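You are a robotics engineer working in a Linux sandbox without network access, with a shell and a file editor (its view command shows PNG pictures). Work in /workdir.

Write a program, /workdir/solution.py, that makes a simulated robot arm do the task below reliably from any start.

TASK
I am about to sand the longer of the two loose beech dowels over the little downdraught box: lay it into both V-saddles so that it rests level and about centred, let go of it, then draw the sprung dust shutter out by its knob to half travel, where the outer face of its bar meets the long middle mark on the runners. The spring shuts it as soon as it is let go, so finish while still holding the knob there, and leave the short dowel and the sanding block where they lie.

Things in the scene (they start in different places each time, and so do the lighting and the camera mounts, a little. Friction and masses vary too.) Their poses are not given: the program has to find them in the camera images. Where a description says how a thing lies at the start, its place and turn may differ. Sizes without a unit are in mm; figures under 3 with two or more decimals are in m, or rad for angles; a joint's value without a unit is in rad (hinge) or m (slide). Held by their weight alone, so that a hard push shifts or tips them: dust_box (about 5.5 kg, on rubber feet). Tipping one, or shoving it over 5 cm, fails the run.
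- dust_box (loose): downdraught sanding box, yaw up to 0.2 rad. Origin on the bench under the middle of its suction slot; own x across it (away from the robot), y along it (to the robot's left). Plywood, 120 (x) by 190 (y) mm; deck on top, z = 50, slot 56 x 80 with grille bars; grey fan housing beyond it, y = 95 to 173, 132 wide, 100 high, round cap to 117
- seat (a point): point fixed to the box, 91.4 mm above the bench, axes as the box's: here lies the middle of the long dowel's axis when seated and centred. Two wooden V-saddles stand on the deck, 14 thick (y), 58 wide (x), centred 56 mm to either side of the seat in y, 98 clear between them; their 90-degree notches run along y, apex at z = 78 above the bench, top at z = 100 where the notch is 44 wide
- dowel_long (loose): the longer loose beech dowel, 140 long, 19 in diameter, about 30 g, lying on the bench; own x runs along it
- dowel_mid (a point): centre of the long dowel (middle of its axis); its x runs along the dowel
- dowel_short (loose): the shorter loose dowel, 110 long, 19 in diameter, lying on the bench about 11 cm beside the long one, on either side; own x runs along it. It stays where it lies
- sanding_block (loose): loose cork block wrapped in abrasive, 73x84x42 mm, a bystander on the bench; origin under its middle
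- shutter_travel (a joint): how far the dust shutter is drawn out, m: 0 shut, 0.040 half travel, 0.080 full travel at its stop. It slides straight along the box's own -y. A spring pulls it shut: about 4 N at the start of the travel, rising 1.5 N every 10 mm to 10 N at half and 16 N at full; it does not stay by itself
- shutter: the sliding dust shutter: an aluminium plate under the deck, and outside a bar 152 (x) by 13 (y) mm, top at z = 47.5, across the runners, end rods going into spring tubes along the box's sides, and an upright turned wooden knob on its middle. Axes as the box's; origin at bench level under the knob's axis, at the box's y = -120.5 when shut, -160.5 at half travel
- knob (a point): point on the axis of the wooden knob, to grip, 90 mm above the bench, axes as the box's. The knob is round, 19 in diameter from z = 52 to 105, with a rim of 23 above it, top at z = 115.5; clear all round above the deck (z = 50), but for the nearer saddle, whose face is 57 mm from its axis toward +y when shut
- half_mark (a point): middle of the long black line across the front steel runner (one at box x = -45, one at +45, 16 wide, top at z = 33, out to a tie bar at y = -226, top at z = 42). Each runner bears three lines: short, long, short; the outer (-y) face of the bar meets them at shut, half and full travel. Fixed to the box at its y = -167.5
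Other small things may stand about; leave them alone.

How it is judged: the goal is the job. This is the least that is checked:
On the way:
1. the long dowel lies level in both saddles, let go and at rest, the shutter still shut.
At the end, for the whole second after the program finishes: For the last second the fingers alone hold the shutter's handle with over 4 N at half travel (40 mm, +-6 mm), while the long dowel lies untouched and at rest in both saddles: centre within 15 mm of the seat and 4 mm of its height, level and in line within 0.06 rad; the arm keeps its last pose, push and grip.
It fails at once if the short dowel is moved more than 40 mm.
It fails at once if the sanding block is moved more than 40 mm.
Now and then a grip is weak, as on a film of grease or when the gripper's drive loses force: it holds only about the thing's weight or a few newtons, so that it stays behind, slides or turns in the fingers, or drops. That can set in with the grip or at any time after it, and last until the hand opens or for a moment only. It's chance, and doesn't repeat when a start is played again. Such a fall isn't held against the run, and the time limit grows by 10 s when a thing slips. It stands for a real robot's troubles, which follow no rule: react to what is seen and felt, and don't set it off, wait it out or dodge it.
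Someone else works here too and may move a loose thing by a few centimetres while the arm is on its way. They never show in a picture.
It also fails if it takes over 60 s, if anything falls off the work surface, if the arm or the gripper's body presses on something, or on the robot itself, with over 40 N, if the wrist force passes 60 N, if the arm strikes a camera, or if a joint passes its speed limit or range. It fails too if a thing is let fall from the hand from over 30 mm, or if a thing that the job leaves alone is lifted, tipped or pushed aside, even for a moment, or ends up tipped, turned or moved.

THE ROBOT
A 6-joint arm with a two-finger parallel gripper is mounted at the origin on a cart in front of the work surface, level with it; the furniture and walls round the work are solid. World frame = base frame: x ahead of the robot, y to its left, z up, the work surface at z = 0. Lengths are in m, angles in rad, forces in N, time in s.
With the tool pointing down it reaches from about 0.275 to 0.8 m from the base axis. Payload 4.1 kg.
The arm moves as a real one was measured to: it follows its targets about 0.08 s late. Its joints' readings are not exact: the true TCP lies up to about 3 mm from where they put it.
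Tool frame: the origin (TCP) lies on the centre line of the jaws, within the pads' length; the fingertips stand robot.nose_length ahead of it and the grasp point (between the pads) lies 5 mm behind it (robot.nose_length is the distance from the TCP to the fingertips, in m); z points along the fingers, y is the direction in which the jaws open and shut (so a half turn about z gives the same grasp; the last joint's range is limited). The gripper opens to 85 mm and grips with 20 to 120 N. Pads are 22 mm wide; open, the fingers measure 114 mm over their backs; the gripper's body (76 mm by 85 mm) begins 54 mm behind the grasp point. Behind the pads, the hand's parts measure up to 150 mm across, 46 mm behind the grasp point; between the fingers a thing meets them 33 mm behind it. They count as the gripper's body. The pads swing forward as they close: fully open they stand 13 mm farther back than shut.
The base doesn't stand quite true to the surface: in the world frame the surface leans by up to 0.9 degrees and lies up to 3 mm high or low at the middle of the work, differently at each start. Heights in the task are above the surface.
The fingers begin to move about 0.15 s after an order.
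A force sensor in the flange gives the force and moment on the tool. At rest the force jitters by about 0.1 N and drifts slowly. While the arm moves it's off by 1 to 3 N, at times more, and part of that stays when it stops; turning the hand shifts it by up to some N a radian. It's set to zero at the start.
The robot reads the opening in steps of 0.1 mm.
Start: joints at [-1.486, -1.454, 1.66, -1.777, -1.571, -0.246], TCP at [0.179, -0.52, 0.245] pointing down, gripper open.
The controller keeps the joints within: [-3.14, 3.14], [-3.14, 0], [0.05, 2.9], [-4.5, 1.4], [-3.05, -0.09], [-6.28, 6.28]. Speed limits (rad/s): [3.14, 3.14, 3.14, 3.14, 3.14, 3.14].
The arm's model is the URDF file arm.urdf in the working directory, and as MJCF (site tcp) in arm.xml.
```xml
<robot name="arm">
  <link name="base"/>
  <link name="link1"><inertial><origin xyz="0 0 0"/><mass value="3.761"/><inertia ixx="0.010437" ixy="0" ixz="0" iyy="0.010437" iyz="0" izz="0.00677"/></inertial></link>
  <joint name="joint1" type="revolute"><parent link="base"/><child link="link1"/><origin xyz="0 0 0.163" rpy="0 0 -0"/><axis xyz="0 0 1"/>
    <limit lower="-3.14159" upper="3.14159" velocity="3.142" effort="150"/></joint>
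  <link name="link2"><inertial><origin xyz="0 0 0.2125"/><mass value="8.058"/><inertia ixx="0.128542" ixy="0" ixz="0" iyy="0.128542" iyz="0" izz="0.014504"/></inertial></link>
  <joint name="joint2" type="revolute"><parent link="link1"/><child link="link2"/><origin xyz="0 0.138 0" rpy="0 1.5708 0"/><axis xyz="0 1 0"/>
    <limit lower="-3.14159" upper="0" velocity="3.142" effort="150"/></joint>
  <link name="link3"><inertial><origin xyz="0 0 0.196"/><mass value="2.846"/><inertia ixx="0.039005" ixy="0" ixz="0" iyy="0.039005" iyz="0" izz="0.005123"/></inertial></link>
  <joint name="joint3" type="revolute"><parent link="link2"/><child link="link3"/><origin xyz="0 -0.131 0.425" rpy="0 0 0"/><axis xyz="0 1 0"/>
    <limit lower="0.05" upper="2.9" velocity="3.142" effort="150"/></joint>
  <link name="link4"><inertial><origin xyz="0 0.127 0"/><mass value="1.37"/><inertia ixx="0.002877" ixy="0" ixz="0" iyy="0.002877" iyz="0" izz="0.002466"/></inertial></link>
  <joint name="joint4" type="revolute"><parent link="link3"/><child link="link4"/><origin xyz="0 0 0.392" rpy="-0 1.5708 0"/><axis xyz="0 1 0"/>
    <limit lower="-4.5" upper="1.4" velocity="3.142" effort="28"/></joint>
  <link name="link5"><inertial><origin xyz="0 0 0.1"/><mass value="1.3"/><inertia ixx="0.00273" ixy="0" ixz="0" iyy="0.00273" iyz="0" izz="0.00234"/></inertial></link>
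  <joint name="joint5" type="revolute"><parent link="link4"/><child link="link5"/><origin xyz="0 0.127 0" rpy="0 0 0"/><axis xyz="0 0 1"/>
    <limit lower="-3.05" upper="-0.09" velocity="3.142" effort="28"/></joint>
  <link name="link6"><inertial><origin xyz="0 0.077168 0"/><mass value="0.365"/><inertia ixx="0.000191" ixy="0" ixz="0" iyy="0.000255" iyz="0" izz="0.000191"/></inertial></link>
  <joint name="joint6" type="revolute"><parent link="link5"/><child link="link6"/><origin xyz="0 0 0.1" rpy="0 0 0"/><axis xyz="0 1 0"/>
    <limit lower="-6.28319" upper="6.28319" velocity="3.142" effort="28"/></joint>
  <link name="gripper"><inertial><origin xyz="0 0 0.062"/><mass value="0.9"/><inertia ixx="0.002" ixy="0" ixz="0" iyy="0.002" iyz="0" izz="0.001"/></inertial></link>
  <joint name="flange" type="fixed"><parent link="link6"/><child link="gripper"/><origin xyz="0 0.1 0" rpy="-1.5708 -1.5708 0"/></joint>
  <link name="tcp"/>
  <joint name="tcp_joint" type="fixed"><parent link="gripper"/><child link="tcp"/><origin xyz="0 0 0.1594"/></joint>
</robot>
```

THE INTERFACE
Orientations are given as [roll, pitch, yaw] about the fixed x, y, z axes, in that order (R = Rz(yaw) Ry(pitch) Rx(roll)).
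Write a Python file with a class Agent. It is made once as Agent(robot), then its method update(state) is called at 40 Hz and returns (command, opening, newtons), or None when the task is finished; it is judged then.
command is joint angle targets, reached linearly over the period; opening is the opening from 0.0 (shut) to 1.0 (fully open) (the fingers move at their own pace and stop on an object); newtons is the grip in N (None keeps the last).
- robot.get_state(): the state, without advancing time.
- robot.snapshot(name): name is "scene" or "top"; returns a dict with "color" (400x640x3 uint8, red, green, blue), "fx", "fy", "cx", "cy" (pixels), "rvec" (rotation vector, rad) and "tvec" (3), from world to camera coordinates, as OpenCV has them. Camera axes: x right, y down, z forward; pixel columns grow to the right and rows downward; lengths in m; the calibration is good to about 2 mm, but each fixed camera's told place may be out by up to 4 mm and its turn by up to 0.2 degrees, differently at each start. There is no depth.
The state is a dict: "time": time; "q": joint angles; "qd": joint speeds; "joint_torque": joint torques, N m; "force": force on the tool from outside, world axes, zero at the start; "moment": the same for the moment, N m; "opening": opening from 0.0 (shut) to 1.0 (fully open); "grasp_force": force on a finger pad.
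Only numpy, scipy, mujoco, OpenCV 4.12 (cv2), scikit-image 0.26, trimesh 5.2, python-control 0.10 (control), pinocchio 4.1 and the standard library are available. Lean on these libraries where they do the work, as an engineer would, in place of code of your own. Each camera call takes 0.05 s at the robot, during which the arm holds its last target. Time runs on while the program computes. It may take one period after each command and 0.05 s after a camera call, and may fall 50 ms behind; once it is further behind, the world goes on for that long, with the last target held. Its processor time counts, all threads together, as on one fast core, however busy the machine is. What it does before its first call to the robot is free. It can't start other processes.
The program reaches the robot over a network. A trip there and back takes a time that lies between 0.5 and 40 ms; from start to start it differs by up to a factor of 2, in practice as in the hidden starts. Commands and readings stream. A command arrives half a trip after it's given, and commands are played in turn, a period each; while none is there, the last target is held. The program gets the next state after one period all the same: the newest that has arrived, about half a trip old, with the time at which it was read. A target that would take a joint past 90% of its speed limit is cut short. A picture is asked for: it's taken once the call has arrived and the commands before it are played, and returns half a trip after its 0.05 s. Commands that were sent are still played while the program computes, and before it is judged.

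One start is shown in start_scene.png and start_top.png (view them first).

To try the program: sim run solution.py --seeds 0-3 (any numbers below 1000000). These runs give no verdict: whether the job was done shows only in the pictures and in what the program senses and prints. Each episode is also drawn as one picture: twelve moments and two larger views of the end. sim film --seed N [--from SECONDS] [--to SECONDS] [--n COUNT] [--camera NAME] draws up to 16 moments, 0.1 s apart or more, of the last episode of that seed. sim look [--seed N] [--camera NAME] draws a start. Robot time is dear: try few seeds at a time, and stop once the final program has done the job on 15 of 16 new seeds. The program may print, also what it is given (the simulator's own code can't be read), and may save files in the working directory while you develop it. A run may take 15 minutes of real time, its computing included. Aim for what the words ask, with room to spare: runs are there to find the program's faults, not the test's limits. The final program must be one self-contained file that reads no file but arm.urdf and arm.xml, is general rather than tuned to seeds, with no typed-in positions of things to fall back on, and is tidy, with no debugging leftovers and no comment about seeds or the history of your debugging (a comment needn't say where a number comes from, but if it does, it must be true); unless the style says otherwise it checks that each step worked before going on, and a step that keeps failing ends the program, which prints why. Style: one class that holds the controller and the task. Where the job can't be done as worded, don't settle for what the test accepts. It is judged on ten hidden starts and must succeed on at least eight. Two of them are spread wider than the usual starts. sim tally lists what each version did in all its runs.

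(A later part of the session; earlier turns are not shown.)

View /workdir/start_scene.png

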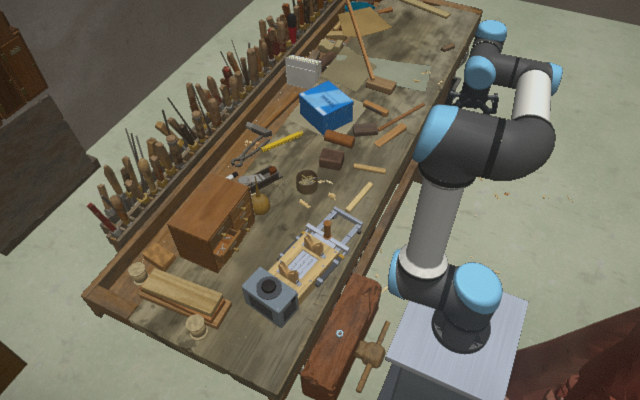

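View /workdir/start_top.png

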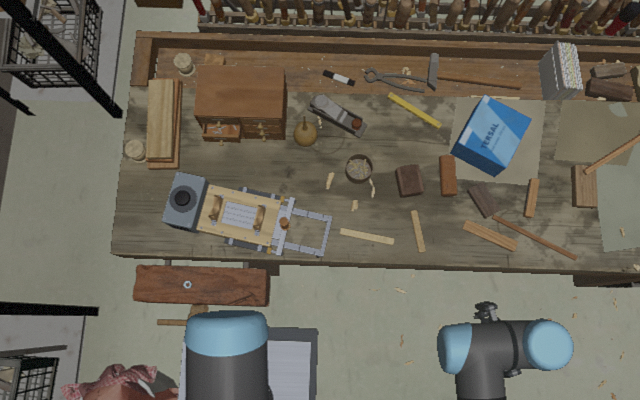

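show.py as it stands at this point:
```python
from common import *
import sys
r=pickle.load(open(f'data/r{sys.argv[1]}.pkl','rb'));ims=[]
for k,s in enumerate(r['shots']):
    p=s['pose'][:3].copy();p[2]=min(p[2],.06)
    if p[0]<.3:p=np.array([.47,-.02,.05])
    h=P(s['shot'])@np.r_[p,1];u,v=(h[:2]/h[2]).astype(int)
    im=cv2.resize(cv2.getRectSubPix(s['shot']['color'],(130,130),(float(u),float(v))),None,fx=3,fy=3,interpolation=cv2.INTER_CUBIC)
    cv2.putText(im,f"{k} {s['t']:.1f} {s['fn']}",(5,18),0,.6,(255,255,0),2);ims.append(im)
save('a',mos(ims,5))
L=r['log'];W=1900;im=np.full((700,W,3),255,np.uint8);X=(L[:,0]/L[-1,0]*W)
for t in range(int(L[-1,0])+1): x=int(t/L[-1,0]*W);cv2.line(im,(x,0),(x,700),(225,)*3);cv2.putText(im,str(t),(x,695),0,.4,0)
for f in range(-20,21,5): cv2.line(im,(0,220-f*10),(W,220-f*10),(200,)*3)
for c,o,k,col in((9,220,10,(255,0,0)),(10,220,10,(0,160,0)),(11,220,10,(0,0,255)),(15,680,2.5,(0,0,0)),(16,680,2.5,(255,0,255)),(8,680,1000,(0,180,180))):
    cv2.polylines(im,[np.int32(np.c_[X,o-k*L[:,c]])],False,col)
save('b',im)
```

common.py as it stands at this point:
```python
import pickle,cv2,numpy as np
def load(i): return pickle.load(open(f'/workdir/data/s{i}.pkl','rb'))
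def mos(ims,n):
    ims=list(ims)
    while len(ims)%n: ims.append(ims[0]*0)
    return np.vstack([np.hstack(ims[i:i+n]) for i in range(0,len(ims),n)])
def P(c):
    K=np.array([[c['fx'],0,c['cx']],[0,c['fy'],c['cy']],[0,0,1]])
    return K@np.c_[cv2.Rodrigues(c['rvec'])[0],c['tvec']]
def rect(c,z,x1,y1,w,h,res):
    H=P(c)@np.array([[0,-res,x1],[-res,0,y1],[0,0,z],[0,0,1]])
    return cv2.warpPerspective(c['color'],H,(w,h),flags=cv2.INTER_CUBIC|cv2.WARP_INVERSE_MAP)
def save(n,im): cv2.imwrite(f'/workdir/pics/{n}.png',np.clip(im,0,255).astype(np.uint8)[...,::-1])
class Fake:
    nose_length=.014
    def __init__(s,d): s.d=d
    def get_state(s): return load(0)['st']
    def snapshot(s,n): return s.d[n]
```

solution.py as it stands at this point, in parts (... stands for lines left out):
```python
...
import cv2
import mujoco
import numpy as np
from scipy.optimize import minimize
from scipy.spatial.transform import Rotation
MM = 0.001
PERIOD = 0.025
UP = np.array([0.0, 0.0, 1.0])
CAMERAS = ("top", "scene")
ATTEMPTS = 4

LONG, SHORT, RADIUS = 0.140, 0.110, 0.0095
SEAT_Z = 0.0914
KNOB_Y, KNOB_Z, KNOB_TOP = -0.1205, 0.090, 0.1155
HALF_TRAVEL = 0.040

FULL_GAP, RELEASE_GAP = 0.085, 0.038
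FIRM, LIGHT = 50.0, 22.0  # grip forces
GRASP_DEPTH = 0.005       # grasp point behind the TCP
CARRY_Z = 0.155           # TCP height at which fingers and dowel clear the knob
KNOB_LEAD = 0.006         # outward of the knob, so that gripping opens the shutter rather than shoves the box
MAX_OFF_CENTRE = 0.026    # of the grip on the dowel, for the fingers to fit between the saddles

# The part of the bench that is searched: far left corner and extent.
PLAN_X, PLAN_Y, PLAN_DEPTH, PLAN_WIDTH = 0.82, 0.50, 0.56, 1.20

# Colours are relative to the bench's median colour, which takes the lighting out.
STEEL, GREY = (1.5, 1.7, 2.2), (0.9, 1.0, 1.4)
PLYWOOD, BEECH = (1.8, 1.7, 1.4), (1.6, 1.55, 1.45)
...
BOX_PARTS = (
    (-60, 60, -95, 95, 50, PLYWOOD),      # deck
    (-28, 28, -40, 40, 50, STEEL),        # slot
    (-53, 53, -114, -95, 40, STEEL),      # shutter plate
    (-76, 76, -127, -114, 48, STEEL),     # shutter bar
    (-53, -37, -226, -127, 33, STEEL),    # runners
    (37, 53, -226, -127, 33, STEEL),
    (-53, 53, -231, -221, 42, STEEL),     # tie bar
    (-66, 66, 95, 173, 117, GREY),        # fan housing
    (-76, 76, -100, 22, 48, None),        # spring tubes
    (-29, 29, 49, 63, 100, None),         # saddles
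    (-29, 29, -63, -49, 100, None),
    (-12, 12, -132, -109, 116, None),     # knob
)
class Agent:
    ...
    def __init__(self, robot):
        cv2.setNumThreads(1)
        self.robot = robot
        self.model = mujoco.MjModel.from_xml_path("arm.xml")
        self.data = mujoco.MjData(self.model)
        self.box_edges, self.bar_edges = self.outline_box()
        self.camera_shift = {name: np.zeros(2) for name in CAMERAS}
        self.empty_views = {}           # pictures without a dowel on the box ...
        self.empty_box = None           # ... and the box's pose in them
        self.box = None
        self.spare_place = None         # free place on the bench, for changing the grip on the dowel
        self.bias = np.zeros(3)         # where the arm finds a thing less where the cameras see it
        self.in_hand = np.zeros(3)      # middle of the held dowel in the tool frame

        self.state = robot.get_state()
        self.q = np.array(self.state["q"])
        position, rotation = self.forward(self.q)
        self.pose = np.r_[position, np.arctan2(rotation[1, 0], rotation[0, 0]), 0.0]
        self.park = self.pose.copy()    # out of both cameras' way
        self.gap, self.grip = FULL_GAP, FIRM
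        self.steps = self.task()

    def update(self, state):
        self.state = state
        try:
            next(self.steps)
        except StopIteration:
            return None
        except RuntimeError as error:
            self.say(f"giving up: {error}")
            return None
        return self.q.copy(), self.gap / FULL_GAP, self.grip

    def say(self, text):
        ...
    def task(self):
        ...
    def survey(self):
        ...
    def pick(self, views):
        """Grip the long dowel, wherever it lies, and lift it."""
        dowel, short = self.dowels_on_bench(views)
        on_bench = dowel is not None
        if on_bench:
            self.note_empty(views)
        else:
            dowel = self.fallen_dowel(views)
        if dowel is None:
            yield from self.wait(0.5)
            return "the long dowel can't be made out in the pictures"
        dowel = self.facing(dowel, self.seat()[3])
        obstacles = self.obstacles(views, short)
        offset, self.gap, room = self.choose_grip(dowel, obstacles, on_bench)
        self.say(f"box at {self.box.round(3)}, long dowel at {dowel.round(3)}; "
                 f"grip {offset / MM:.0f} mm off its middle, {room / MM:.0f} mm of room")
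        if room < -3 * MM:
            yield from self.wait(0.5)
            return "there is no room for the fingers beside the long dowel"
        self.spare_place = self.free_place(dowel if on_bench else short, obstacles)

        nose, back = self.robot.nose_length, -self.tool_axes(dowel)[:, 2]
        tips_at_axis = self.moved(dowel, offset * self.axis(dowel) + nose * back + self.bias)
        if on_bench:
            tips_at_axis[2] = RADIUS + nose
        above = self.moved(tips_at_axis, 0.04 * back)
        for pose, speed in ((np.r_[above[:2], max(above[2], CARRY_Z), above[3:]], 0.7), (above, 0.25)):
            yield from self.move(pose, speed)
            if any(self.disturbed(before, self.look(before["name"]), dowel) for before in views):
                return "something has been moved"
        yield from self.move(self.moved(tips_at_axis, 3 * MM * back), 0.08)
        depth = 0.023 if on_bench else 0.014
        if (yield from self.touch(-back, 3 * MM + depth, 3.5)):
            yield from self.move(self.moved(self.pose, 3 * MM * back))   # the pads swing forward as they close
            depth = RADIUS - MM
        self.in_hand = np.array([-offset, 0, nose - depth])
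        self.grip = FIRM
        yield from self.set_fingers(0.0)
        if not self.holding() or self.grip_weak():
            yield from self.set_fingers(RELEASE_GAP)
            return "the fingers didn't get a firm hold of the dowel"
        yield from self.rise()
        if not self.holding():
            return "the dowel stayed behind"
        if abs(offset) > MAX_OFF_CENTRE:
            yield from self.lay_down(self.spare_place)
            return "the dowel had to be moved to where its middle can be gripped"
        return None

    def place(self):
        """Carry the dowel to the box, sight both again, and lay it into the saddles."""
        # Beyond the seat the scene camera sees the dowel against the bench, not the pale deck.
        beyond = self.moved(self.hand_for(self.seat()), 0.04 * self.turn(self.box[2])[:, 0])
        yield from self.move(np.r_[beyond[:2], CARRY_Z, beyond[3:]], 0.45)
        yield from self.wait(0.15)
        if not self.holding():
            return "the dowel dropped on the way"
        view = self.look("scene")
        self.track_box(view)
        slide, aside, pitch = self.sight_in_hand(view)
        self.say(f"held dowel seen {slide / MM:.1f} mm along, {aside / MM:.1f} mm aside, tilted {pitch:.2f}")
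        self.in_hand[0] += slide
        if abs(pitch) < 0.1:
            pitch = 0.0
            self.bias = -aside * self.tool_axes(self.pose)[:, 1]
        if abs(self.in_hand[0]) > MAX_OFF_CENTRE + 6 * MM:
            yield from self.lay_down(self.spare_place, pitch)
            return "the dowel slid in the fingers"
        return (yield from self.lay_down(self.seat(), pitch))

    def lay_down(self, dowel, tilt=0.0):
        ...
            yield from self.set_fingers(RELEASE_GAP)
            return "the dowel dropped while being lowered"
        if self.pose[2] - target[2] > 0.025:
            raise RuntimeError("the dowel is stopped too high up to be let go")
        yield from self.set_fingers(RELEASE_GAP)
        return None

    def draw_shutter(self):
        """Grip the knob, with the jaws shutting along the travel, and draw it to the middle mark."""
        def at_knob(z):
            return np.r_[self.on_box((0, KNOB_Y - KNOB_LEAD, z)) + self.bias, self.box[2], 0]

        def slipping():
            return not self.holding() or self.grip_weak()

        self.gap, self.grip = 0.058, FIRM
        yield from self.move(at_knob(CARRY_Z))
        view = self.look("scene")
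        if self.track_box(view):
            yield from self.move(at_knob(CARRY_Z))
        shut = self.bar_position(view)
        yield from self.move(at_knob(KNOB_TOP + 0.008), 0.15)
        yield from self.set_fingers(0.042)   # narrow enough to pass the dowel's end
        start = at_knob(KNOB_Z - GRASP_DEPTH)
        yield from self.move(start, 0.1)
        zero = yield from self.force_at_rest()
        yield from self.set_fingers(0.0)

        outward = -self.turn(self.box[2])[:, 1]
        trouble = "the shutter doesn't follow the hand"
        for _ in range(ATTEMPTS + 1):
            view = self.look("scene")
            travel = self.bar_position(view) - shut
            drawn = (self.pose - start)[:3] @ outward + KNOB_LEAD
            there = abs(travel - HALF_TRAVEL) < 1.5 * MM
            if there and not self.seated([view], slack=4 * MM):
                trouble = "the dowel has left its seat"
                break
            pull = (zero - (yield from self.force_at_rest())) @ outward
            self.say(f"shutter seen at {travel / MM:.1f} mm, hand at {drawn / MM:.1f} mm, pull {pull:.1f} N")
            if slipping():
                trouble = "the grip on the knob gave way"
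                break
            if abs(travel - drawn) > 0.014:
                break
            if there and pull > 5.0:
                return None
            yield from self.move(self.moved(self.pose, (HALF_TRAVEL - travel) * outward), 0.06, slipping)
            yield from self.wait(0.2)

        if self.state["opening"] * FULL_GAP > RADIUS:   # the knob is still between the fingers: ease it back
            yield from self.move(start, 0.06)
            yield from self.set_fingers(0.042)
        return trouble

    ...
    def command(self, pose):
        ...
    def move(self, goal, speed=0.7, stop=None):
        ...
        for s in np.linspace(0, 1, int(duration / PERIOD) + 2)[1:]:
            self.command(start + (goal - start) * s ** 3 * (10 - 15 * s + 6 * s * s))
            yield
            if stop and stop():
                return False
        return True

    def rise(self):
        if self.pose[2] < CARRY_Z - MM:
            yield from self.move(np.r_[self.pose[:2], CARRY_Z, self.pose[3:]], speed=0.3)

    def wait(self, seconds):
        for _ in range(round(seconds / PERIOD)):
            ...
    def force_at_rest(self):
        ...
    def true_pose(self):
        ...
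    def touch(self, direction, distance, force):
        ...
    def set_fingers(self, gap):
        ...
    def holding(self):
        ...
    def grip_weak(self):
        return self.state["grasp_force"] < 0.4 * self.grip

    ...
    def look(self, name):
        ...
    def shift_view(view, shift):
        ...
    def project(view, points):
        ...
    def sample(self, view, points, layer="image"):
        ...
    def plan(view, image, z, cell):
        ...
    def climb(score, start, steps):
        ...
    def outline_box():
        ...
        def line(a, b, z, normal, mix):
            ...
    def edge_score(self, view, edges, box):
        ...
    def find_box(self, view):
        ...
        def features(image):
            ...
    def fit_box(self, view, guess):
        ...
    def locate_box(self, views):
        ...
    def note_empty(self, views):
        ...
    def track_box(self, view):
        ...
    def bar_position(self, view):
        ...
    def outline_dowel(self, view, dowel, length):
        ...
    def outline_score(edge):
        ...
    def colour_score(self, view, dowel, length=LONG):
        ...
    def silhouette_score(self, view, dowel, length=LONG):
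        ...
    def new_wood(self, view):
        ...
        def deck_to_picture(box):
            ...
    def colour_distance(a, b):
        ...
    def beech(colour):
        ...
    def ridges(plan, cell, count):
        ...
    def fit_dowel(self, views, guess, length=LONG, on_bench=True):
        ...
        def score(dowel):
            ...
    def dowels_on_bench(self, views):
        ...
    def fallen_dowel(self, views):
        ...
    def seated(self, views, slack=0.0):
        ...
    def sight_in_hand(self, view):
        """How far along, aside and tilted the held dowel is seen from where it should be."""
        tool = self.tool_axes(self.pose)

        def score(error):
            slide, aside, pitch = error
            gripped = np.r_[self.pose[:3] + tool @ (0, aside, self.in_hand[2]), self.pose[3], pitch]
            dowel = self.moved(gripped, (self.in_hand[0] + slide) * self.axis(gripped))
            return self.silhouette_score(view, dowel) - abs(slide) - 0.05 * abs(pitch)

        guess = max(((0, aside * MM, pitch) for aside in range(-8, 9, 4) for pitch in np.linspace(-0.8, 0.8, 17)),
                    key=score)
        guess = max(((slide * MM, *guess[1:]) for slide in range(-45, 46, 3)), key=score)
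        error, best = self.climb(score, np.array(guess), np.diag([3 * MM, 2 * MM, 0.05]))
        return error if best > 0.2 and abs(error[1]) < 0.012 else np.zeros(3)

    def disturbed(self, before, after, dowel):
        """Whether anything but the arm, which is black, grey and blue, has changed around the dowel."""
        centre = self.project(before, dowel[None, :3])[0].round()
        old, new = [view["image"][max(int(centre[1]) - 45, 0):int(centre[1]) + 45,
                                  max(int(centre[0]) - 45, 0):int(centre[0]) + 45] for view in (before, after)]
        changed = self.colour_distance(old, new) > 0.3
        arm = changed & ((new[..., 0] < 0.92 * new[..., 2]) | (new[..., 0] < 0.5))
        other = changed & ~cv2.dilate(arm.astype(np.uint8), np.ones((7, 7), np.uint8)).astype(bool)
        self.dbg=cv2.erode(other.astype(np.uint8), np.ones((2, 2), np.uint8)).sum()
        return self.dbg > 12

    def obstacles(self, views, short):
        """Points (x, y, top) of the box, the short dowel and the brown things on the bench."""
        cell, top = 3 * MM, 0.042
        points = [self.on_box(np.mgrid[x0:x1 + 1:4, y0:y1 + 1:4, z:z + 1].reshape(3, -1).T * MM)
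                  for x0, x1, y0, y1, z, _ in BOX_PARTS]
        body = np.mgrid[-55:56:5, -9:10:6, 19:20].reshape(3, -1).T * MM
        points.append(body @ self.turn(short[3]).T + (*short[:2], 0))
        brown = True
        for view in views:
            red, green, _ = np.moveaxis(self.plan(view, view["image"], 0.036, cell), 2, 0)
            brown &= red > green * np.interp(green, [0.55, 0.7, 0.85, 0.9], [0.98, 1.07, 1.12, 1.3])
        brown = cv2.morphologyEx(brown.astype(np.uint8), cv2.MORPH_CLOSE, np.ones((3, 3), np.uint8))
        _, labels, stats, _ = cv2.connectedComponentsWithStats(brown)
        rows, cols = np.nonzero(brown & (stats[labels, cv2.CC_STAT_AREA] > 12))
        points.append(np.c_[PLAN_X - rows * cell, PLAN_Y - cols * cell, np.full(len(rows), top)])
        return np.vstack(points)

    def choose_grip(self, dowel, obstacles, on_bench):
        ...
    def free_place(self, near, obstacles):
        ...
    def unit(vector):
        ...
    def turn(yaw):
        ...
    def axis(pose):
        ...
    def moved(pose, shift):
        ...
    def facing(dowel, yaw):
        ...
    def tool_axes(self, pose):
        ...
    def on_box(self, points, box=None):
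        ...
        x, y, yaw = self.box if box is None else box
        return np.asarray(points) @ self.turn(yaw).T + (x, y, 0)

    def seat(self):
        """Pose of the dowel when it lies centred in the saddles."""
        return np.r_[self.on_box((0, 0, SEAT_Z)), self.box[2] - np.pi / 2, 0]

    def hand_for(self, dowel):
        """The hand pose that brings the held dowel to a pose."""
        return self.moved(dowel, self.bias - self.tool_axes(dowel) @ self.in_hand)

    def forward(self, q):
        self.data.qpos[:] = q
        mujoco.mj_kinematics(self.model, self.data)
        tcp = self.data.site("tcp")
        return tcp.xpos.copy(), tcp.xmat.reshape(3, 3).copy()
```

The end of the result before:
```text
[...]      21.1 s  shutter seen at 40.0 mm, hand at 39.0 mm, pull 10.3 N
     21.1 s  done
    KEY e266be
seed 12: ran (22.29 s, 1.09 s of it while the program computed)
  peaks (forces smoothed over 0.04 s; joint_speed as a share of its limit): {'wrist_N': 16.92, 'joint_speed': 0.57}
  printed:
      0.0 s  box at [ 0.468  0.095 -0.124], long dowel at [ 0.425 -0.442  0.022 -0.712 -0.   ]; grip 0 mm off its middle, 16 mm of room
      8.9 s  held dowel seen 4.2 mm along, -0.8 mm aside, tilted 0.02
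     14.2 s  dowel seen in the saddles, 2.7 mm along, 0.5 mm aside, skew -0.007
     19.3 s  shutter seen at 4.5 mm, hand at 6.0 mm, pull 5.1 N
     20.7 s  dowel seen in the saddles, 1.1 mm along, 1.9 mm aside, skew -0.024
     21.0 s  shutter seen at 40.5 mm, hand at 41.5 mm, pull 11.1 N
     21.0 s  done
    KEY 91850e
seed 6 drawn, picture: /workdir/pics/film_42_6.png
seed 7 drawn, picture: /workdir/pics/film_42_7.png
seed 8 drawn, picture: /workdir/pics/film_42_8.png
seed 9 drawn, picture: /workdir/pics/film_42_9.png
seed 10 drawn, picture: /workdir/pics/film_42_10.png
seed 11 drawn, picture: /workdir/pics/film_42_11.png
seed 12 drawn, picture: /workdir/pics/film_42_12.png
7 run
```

```bash
cd /workdir; python3 show.py 8; python3 - <<'E'
from common import *
ims=[]
for i in range(1,13):
    sh=[s for s in pickle.load(open(f'data/r{i}.pkl','rb'))['shots'] if s['name']=='top' and s['fn'] in('survey','<listcomp>')]
    ims.append(cv2.resize((128+2*(sh[-1]['shot']['color'].astype(np.float32)-sh[0]['shot']['color']))[130:280,160:470],None,fx=2,fy=2))
save('c',mos(ims,3))
E
```

View /workdir/pics/a.png

View /workdir/pics/b.png

View /workdir/pics/c.png

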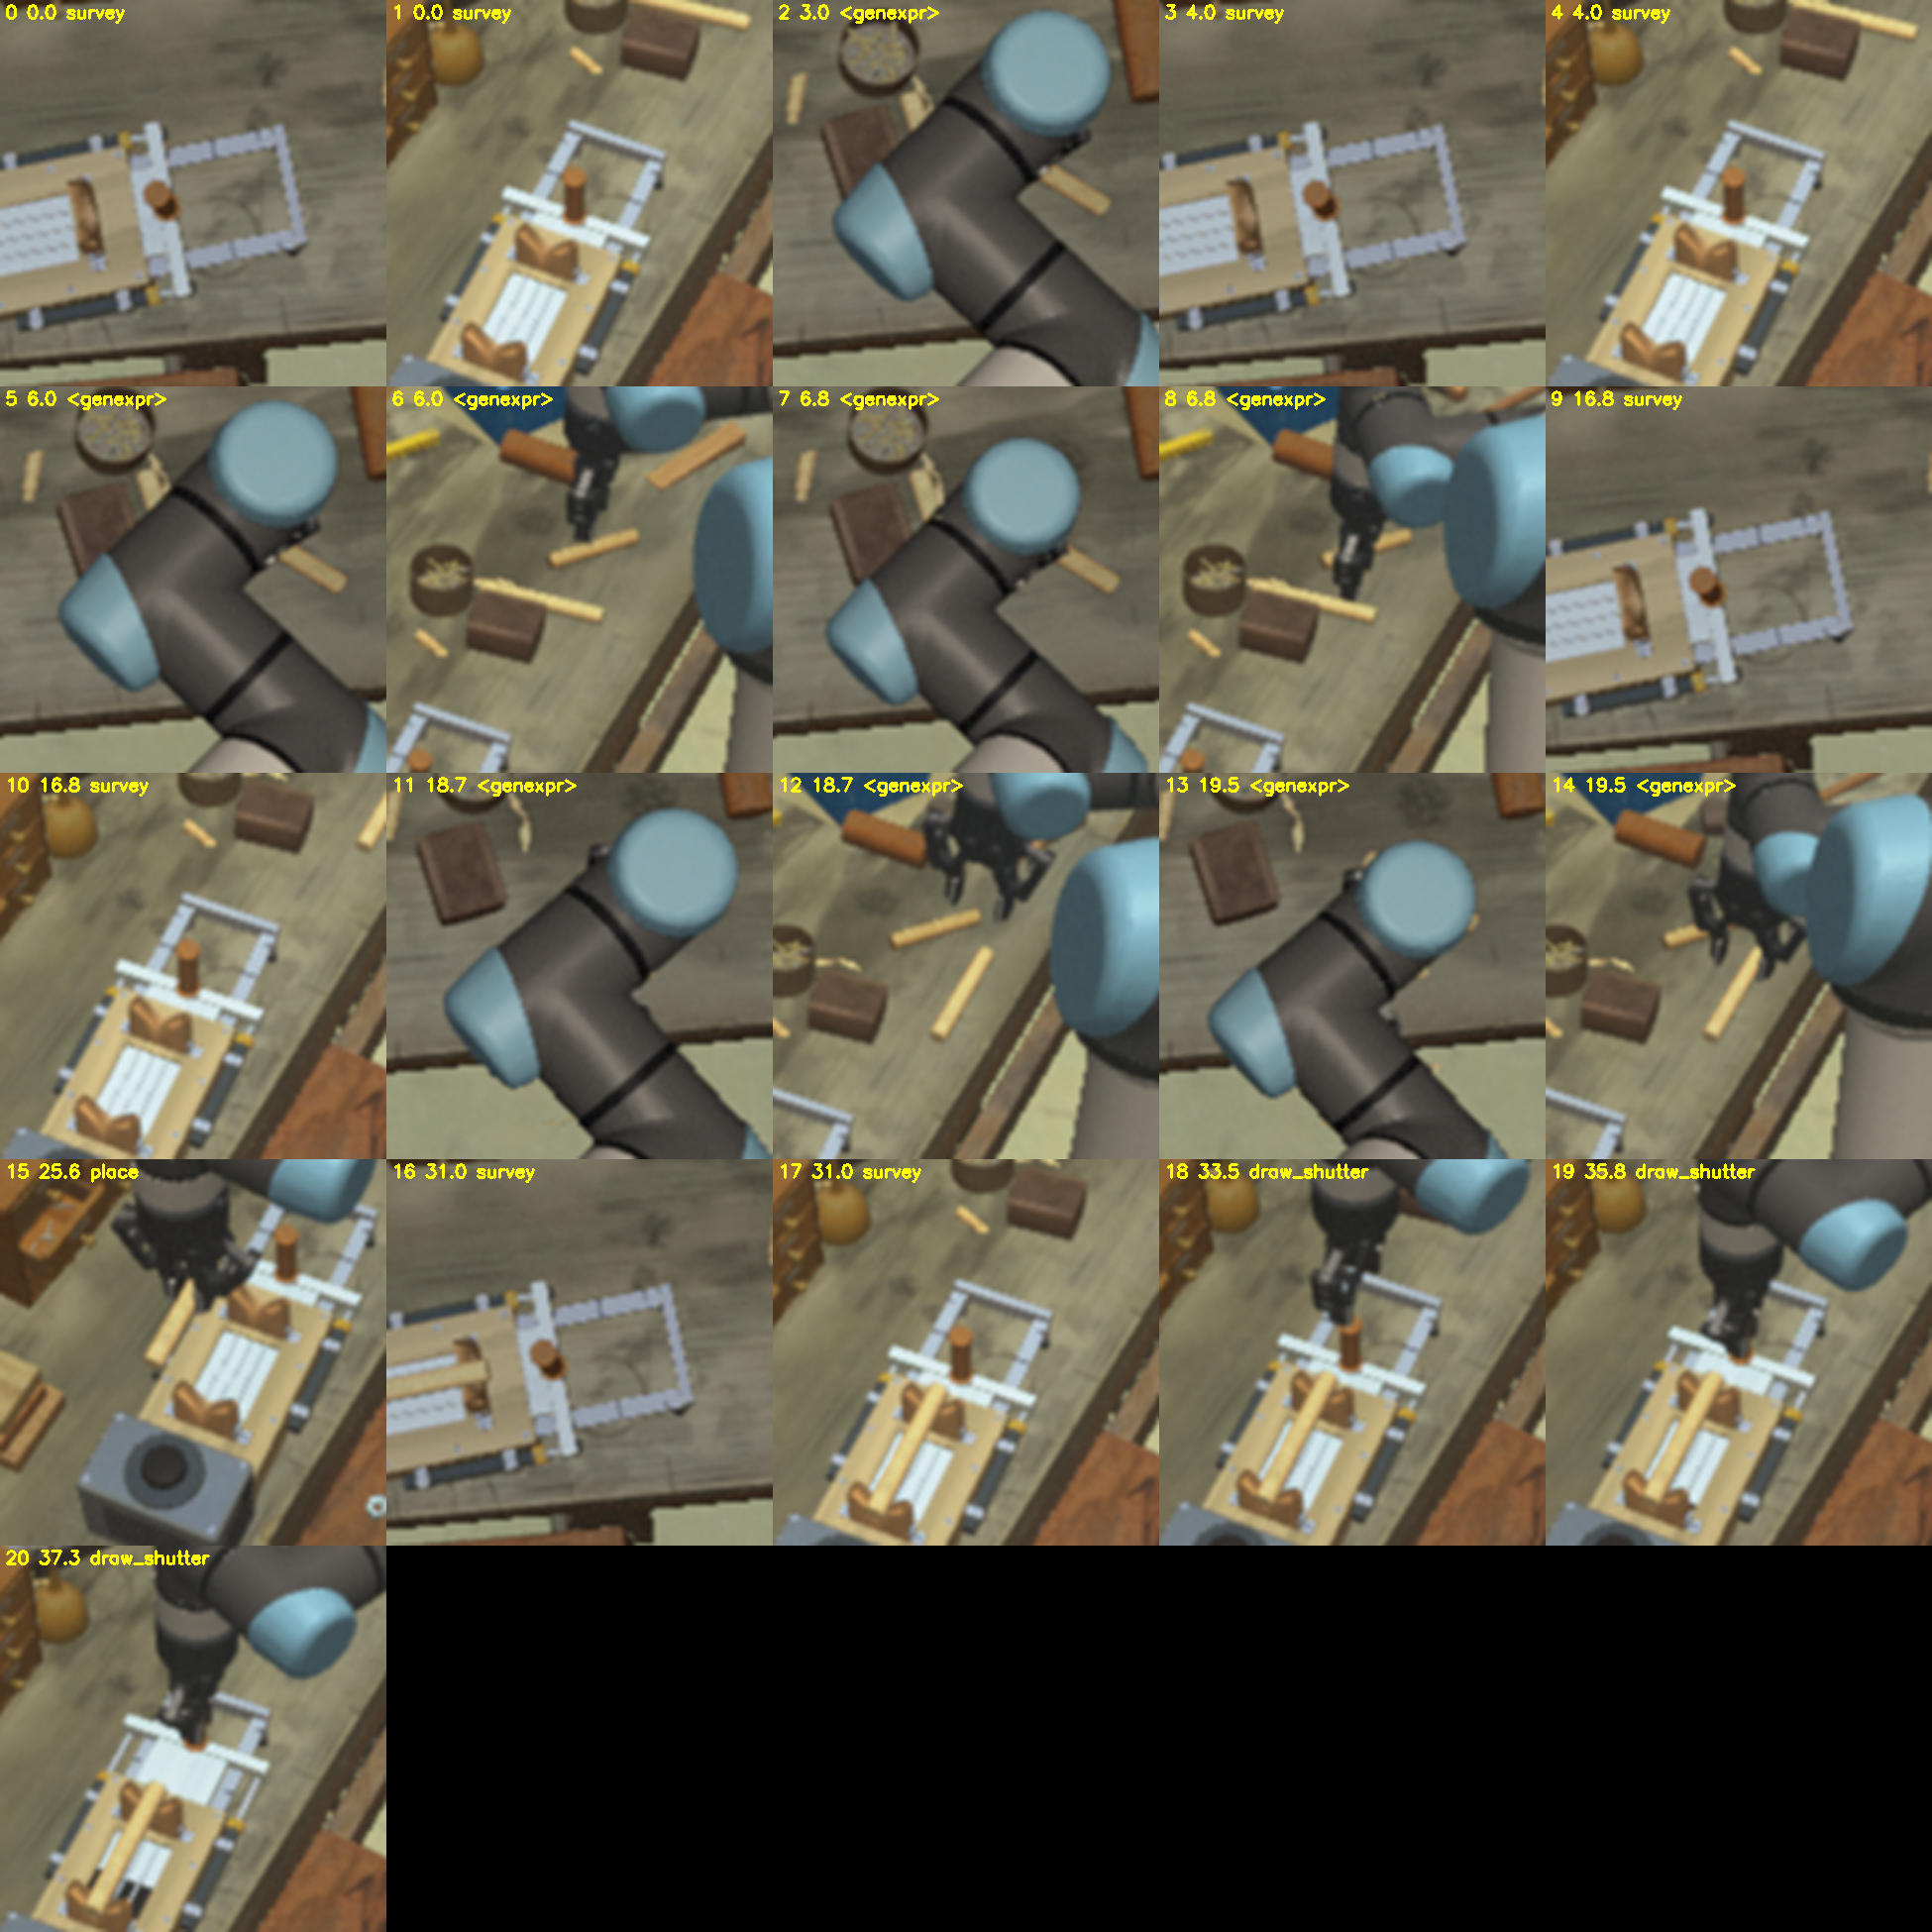

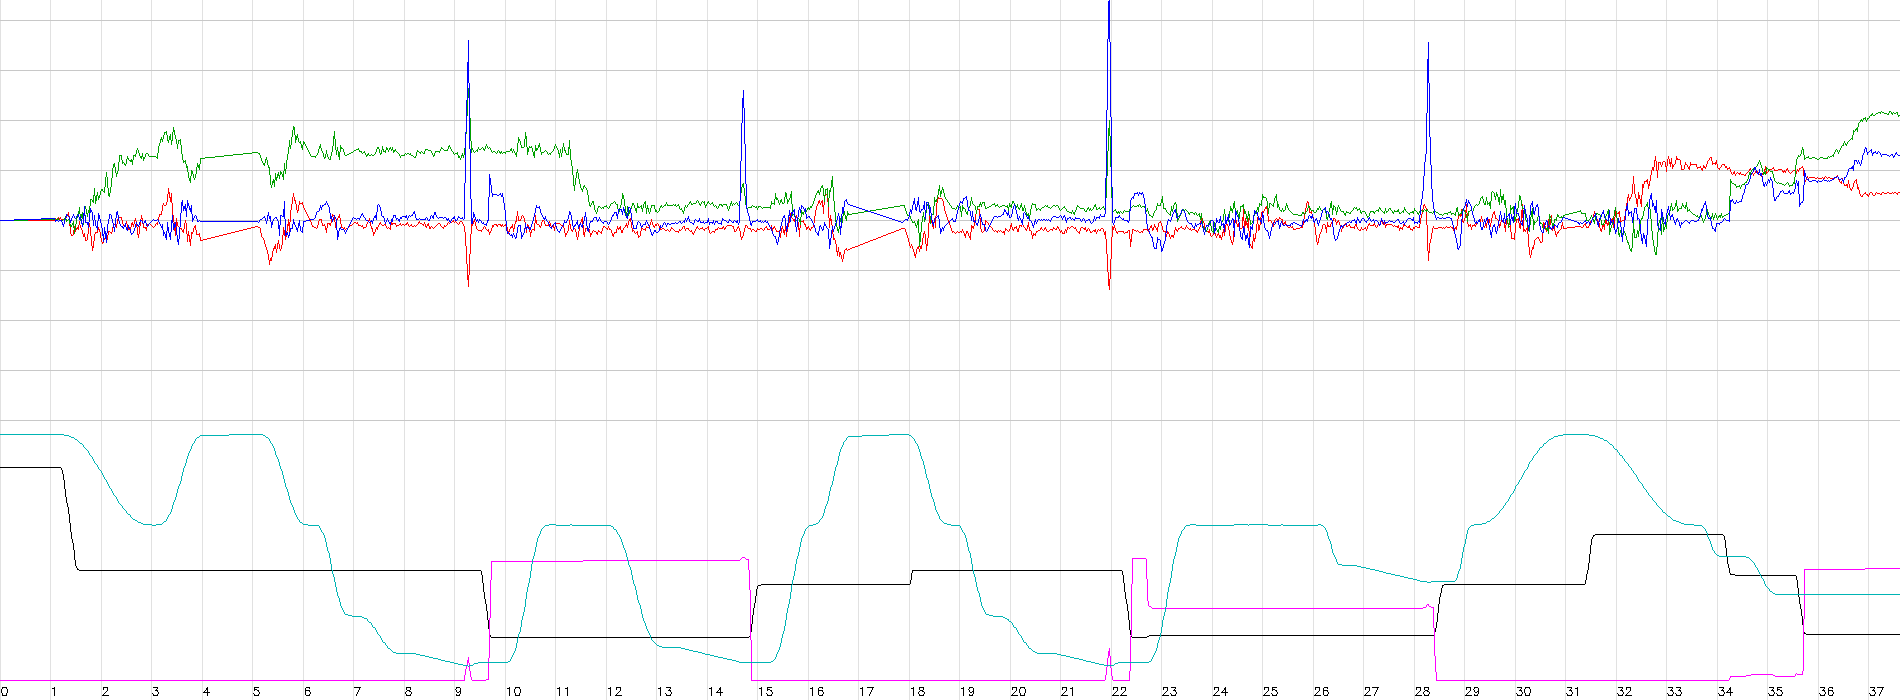

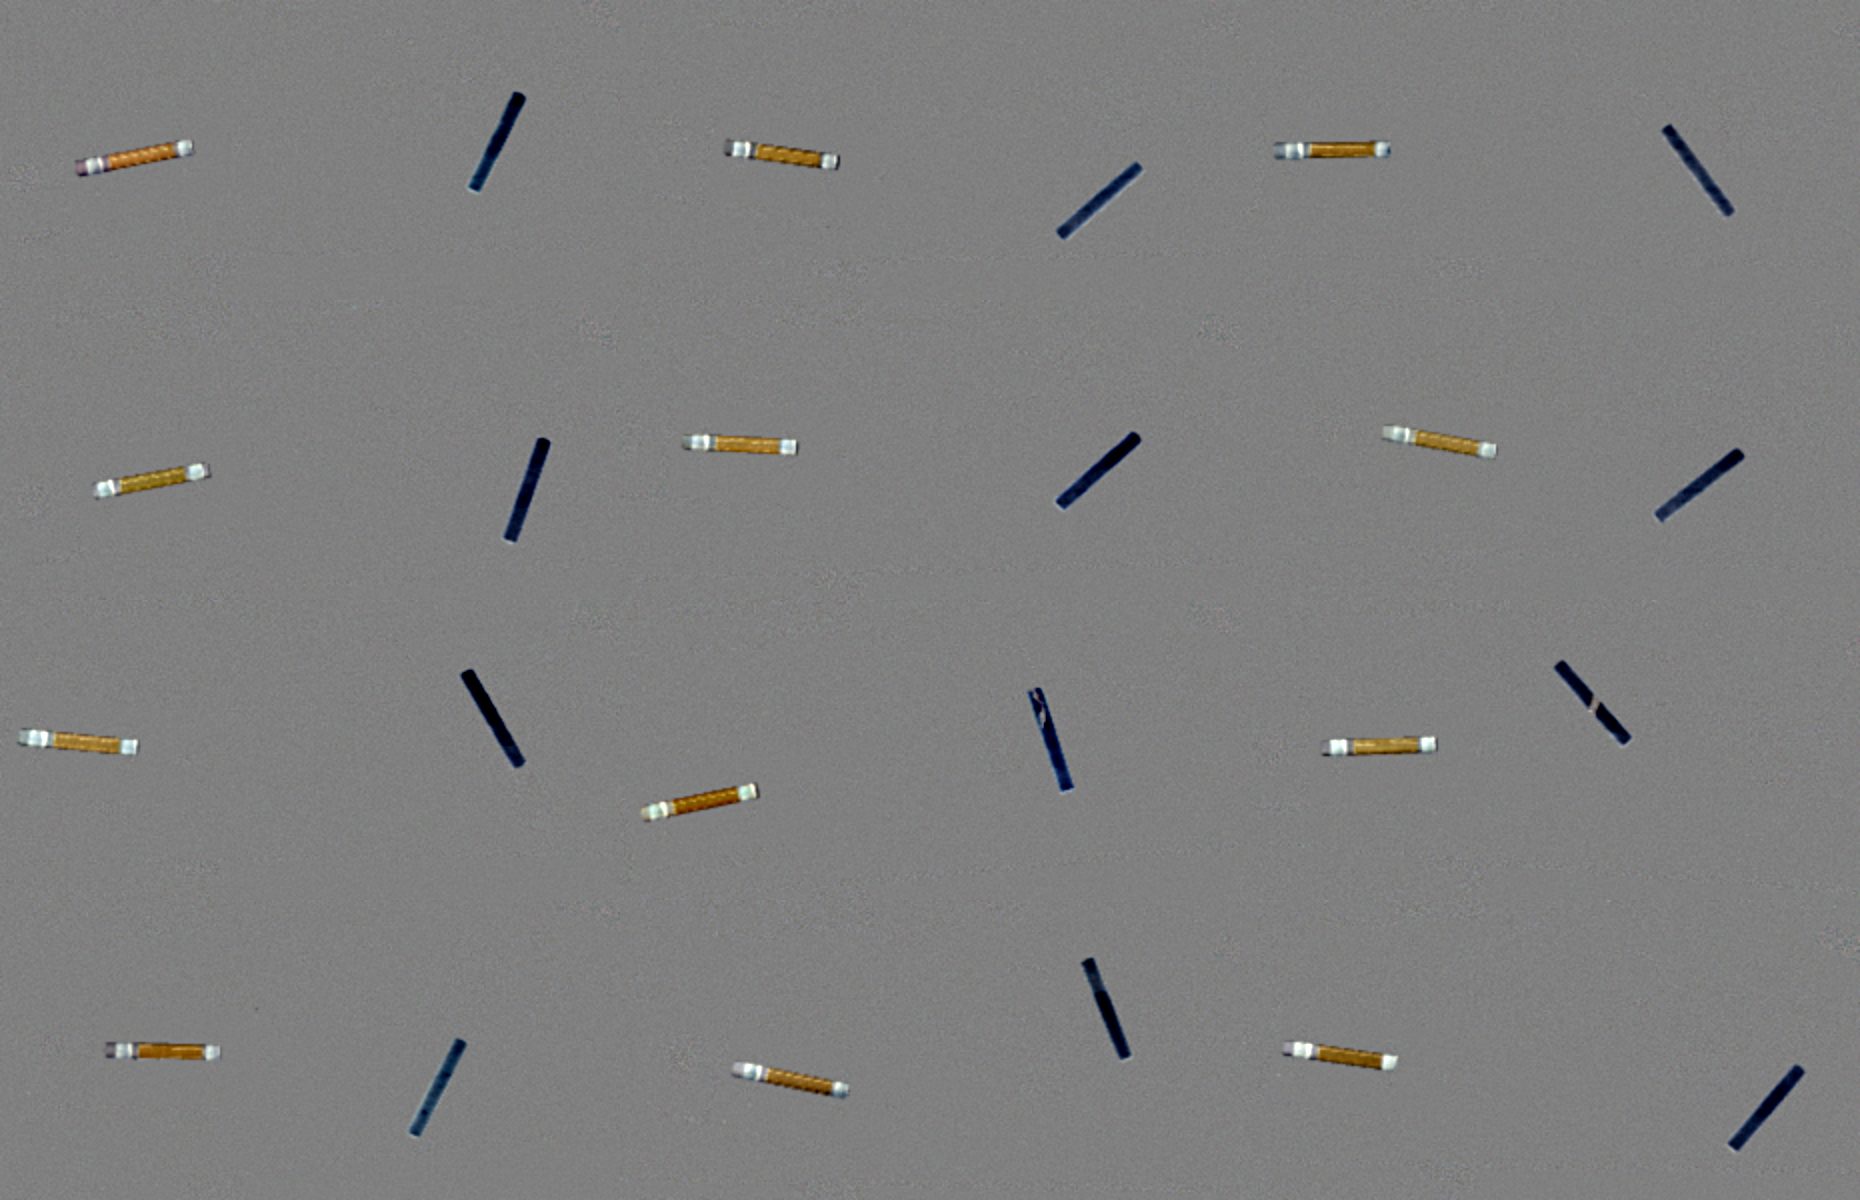

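```bash
cd /workdir; python3 - <<'E'
s=open('solution.py').read()
def between(s,a,b,new):
    i=s.index(a);j=s.index(b,i);return s[:i]+new+s[j:]
def rep(a,b):
    global s
    assert a in s,a
    s=s.replace(a,b)
s=between(s,'        for pose, speed in ((np.r_','        depth = 0.023','''        hover = np.r_[above[:2], max(above[2], CARRY_Z), above[3:]]
        yield from self.move(hover)
        moved, hidden = self.changes(views[1], self.look("scene"), dowel)
        if hidden and not moved:   # swing the elbow out of the camera's way
            yield from self.move(np.r_[self.turn(-0.25) @ hover[:3], hover[3:]])
            moved, _ = self.changes(views[1], self.look("scene"), dowel)
            yield from self.move(hover)
        if moved:
            return "something has been moved"
        if not (yield from self.lower(above, 0.25)):
            return "the hand met something on its way down"
        if self.changes(views[1], self.look("scene"), dowel)[0]:
            return "something has been moved"
        if not (yield from self.lower(self.moved(tips_at_axis, 3 * MM * back), 0.08)):
            return "the hand met something on its way down"
''')
rep('''        self.in_hand = np.array([-offset, 0, nose - depth])
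        self.grip = FIRM
''','''        self.in_hand = np.array([-offset, nose - depth, 0.0])
''')
rep("# middle of the held dowel in the tool frame","# the held dowel: middle along from the grip, axis ahead of the TCP, tilt")
s=between(s,'        self.in_hand[0] += slide','    def draw_shutter','''        self.in_hand += (slide, 0, tilt)
        if not tilt:
            self.bias = -aside * self.tool_axes(self.pose)[:, 1]
        if abs(self.in_hand[0]) > MAX_OFF_CENTRE + 6 * MM or abs(tilt) > MAX_HAND_TILT:
            yield from self.lay_down(self.spare_place)
            return "the dowel slid or turned in the fingers"
        return (yield from self.lay_down(self.seat()))

    def lay_down(self, dowel):
        """Lower the held dowel to a level pose until it rests, and let go."""
        target = self.hand_for(dowel)
        droop = abs(np.sin(self.in_hand[2] + target[4])) * (LONG / 2 + abs(self.in_hand[0]))
        height = min(0.018 + droop, CARRY_Z - target[2])
        yield from self.move(np.r_[target[:2], CARRY_Z, target[3:]], 0.45)
        if (yield from self.lower(self.moved(target, height * UP), 0.2)):
            yield from self.touch(-UP, height + 0.012, 5.0)
        trouble = None if self.holding() else "the dowel dropped while being lowered"
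        yield from self.set_fingers(RELEASE_GAP)
        return trouble

''')
rep("slide, aside, pitch = self.sight_in_hand(view)","slide, aside, tilt = self.sight_in_hand(view)");rep("tilted {pitch:.2f}","tilted {tilt:.2f}")
s=between(s,'    def hand_for','    def forward','''    def hand_for(self, dowel):
        """The hand pose that brings the held dowel to a level pose."""
        along, ahead, tilt = self.in_hand
        hand = np.r_[dowel[:4], np.clip(-tilt, -MAX_HAND_TILT, MAX_HAND_TILT)]
        return self.moved(hand, self.bias - along * self.axis(dowel) - ahead * self.tool_axes(hand)[:, 2])

''')
s=between(s,'        tool = self.tool_axes(self.pose)\n','    def obstacles','''        tool = self.tool_axes(self.pose)
        along, ahead, _ = self.in_hand

        def score(error):
            slide, aside, tilt = error
            gripped = np.r_[self.pose[:3] + tool @ (0, aside, ahead), self.pose[3], tilt]
            dowel = self.moved(gripped, (along + slide) * self.axis(gripped))
            return self.silhouette_score(view, dowel) - abs(slide) - 0.05 * abs(tilt)

        guesses = np.mgrid[-0.04:0.041:0.02, -0.008:0.009:0.004, -1.4:1.41:0.1].reshape(3, -1).T
        steps = np.diag([3 * MM, 2 * MM, 0.05])
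        fits = []
        for _, aside, tilt in sorted(guesses, key=score)[-3:]:
            guess = max(((slide * MM, aside, tilt) for slide in range(-45, 46, 3)), key=score)
            fits.append(self.climb(score, np.array(guess), steps))
        error, best = max(fits, key=lambda fit: fit[1])
        guess = max(np.mgrid[-0.045:0.046:0.003, -0.008:0.009:0.004, 0:1].reshape(3, -1).T, key=score)
        level, level_best = self.climb(score, guess, steps[:2])
        if level_best > best - 0.04:   # a small tilt can't be told from none
            error = level
        return error if best > 0.15 and abs(error[1]) < 0.012 else np.zeros(3)

    def changes(self, before, after, dowel):
        """Whether a thing near the dowel has moved, and whether the arm hides most of the dowel."""
        around = dowel[:3] + np.mgrid[-100:101:3, -66:67:3, 0:1].T[0] * MM @ self.turn(dowel[3]).T
        old, new = self.sample(before, around), self.sample(after, around)
        changed = (self.colour_distance(old, new) > 0.3).astype(np.uint8)
        arm = changed & ((new[..., 0] < 0.92 * new[..., 2]) | (new[..., 0] < 0.5))   # blue, grey or black
        arm = cv2.dilate(arm, np.ones((7, 7), np.uint8))
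        things = cv2.erode(changed & (arm == 0), np.ones((2, 2), np.uint8))
        self.dbg=things.sum(),arm[len(arm) // 2, 10:-10].mean().round(2)
        return things.sum() > 15, arm[len(arm) // 2, 10:-10].mean() > 0.5

''')
rep('''        self.gap, self.grip = 0.058, FIRM
''','''        self.gap = 0.058
''')
s=between(s,'        yield from self.move(at_knob(KNOB_TOP','        yield from self.set_fingers(0.0)','''        if not (yield from self.lower(at_knob(KNOB_TOP + 0.008), 0.12)):
            return "the hand met something on its way to the knob"
        zero = yield from self.force_at_rest()
        yield from self.set_fingers(KNOB_GAP)
        start = at_knob(KNOB_Z - GRASP_DEPTH)
        if not (yield from self.lower(start, 0.1)):
            return "the hand met something on its way to the knob"
''')
rep("set_fingers(0.042)","set_fingers(KNOB_GAP)")
rep("FIRM, LIGHT = 50.0, 22.0  # grip forces\n","KNOB_GAP = 0.044          # narrow enough for a finger to pass the seated dowel's end\nGRIP_FORCE = 50.0\nMAX_HAND_TILT = 0.5\n")
rep("KNOB_LEAD = 0.006 ","KNOB_LEAD = 0.005 ")
rep("self.gap, self.grip = FULL_GAP, FIRM","self.gap = FULL_GAP");rep("FULL_GAP, self.grip","FULL_GAP, GRIP_FORCE");rep("0.4 * self.grip","0.3 * GRIP_FORCE")
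rep('''    def rise(self''','''    def lower(self, goal, speed):
        """Move down through what should be free space; stop and return False on meeting something."""
        limit = self.state["force"][2] + 12.0
        free = yield from self.move(goal, speed, lambda: self.state["force"][2] > limit)
        if not free:
            self.command(self.true_pose())
        return free

    def rise(self''')
open('solution.py','w').write(s)
E
cat > t4.py <<'E'
from common import *
import solution as S,time,sys
ims=[]
for i in sys.argv[1:]:
    r=pickle.load(open(f'data/r{i}.pkl','rb'));sh=r['shots'];f=Fake({});a=S.Agent(f);o=[]
    def V(k): f.d[sh[k]['name']]=sh[k]['shot'];a.pose=sh[k]['pose'];return a.look(sh[k]['name'])
    for k,s in enumerate(sh):
        if s['name']=='top': continue
        if s['fn']=='survey':
            vs=[V(k-1),V(k)];a.locate_box(vs);l,_=a.dowels_on_bench(vs)
            if l is not None:a.note_empty(vs)
        elif s['fn']=='<genexpr>': a.changes(vs[1],V(k),l);o.append((int(a.dbg[0]),float(a.dbg[1])))
        elif s['fn']=='place': a.in_hand=s['in_hand'][[0,2,1]];t=time.time();o.append((a.sight_in_hand(V(k))*(1e3,1e3,1)).round(2));o.append(round(time.time()-t,2))
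    L=r['log'];m=(L[:,15]<19.5)&(L[:,17]==0);print(i,o,np.percentile(L[m,16],[3,50]).round(1))
E
python3 t4.py 2 3 4 5 6 7 8 9 10 11 12
```

```text
2 [(176, 0.0), (0, 0.0), (0, 0.3), array([-3.53, -0.5 ,  0.  ]), 0.18] [44.7 48.8]
3 [(0, 0.0), (0, 0.0), array([ 5.63, -1.23,  0.  ]), 0.18] [48.3 48.7]
4 [(0, 0.0), (0, 0.49), array([0.05, 3.37, 0.  ]), 0.18] [11.3 15.9]
5 [(0, 0.0), (0, 0.23), array([-0.  , -0.95,  0.  ]), 0.18] [46.7 48.8]
6 [(0, 0.0), (0, 0.3), array([-2.47, -3.51,  0.  ]), 0.18] [48.5 48.8]
7 [(0, 0.0), (0, 0.0), array([-0.81,  2.24,  0.  ]), 0.18] [48.5 48.8]
8 [(0, 0.0), (0, 0.0), (0, 0.0), (0, 0.19), array([-1.27, -0.49,  0.  ]), 0.18] [28.5 44.2]
9 [(220, 0.0), (0, 0.0), (0, 0.17), (0, 0.0), (0, 0.45), array([-1.42, -2.26,  0.  ]), 0.18] [25.2 48.7]
10 [(0, 0.0), (0, 0.45), array([ 1.51, -1.05,  0.  ]), 0.18] [48.7 48.8]
11 [(0, 0.0), (0, 0.3), array([-0.91,  0.55,  0.1 ]), 0.18] [48.8 48.9]
12 [(0, 0.0), (0, 0.45), array([ 4.65, -1.07,  0.  ]), 0.17] [44.4 48.8]
```

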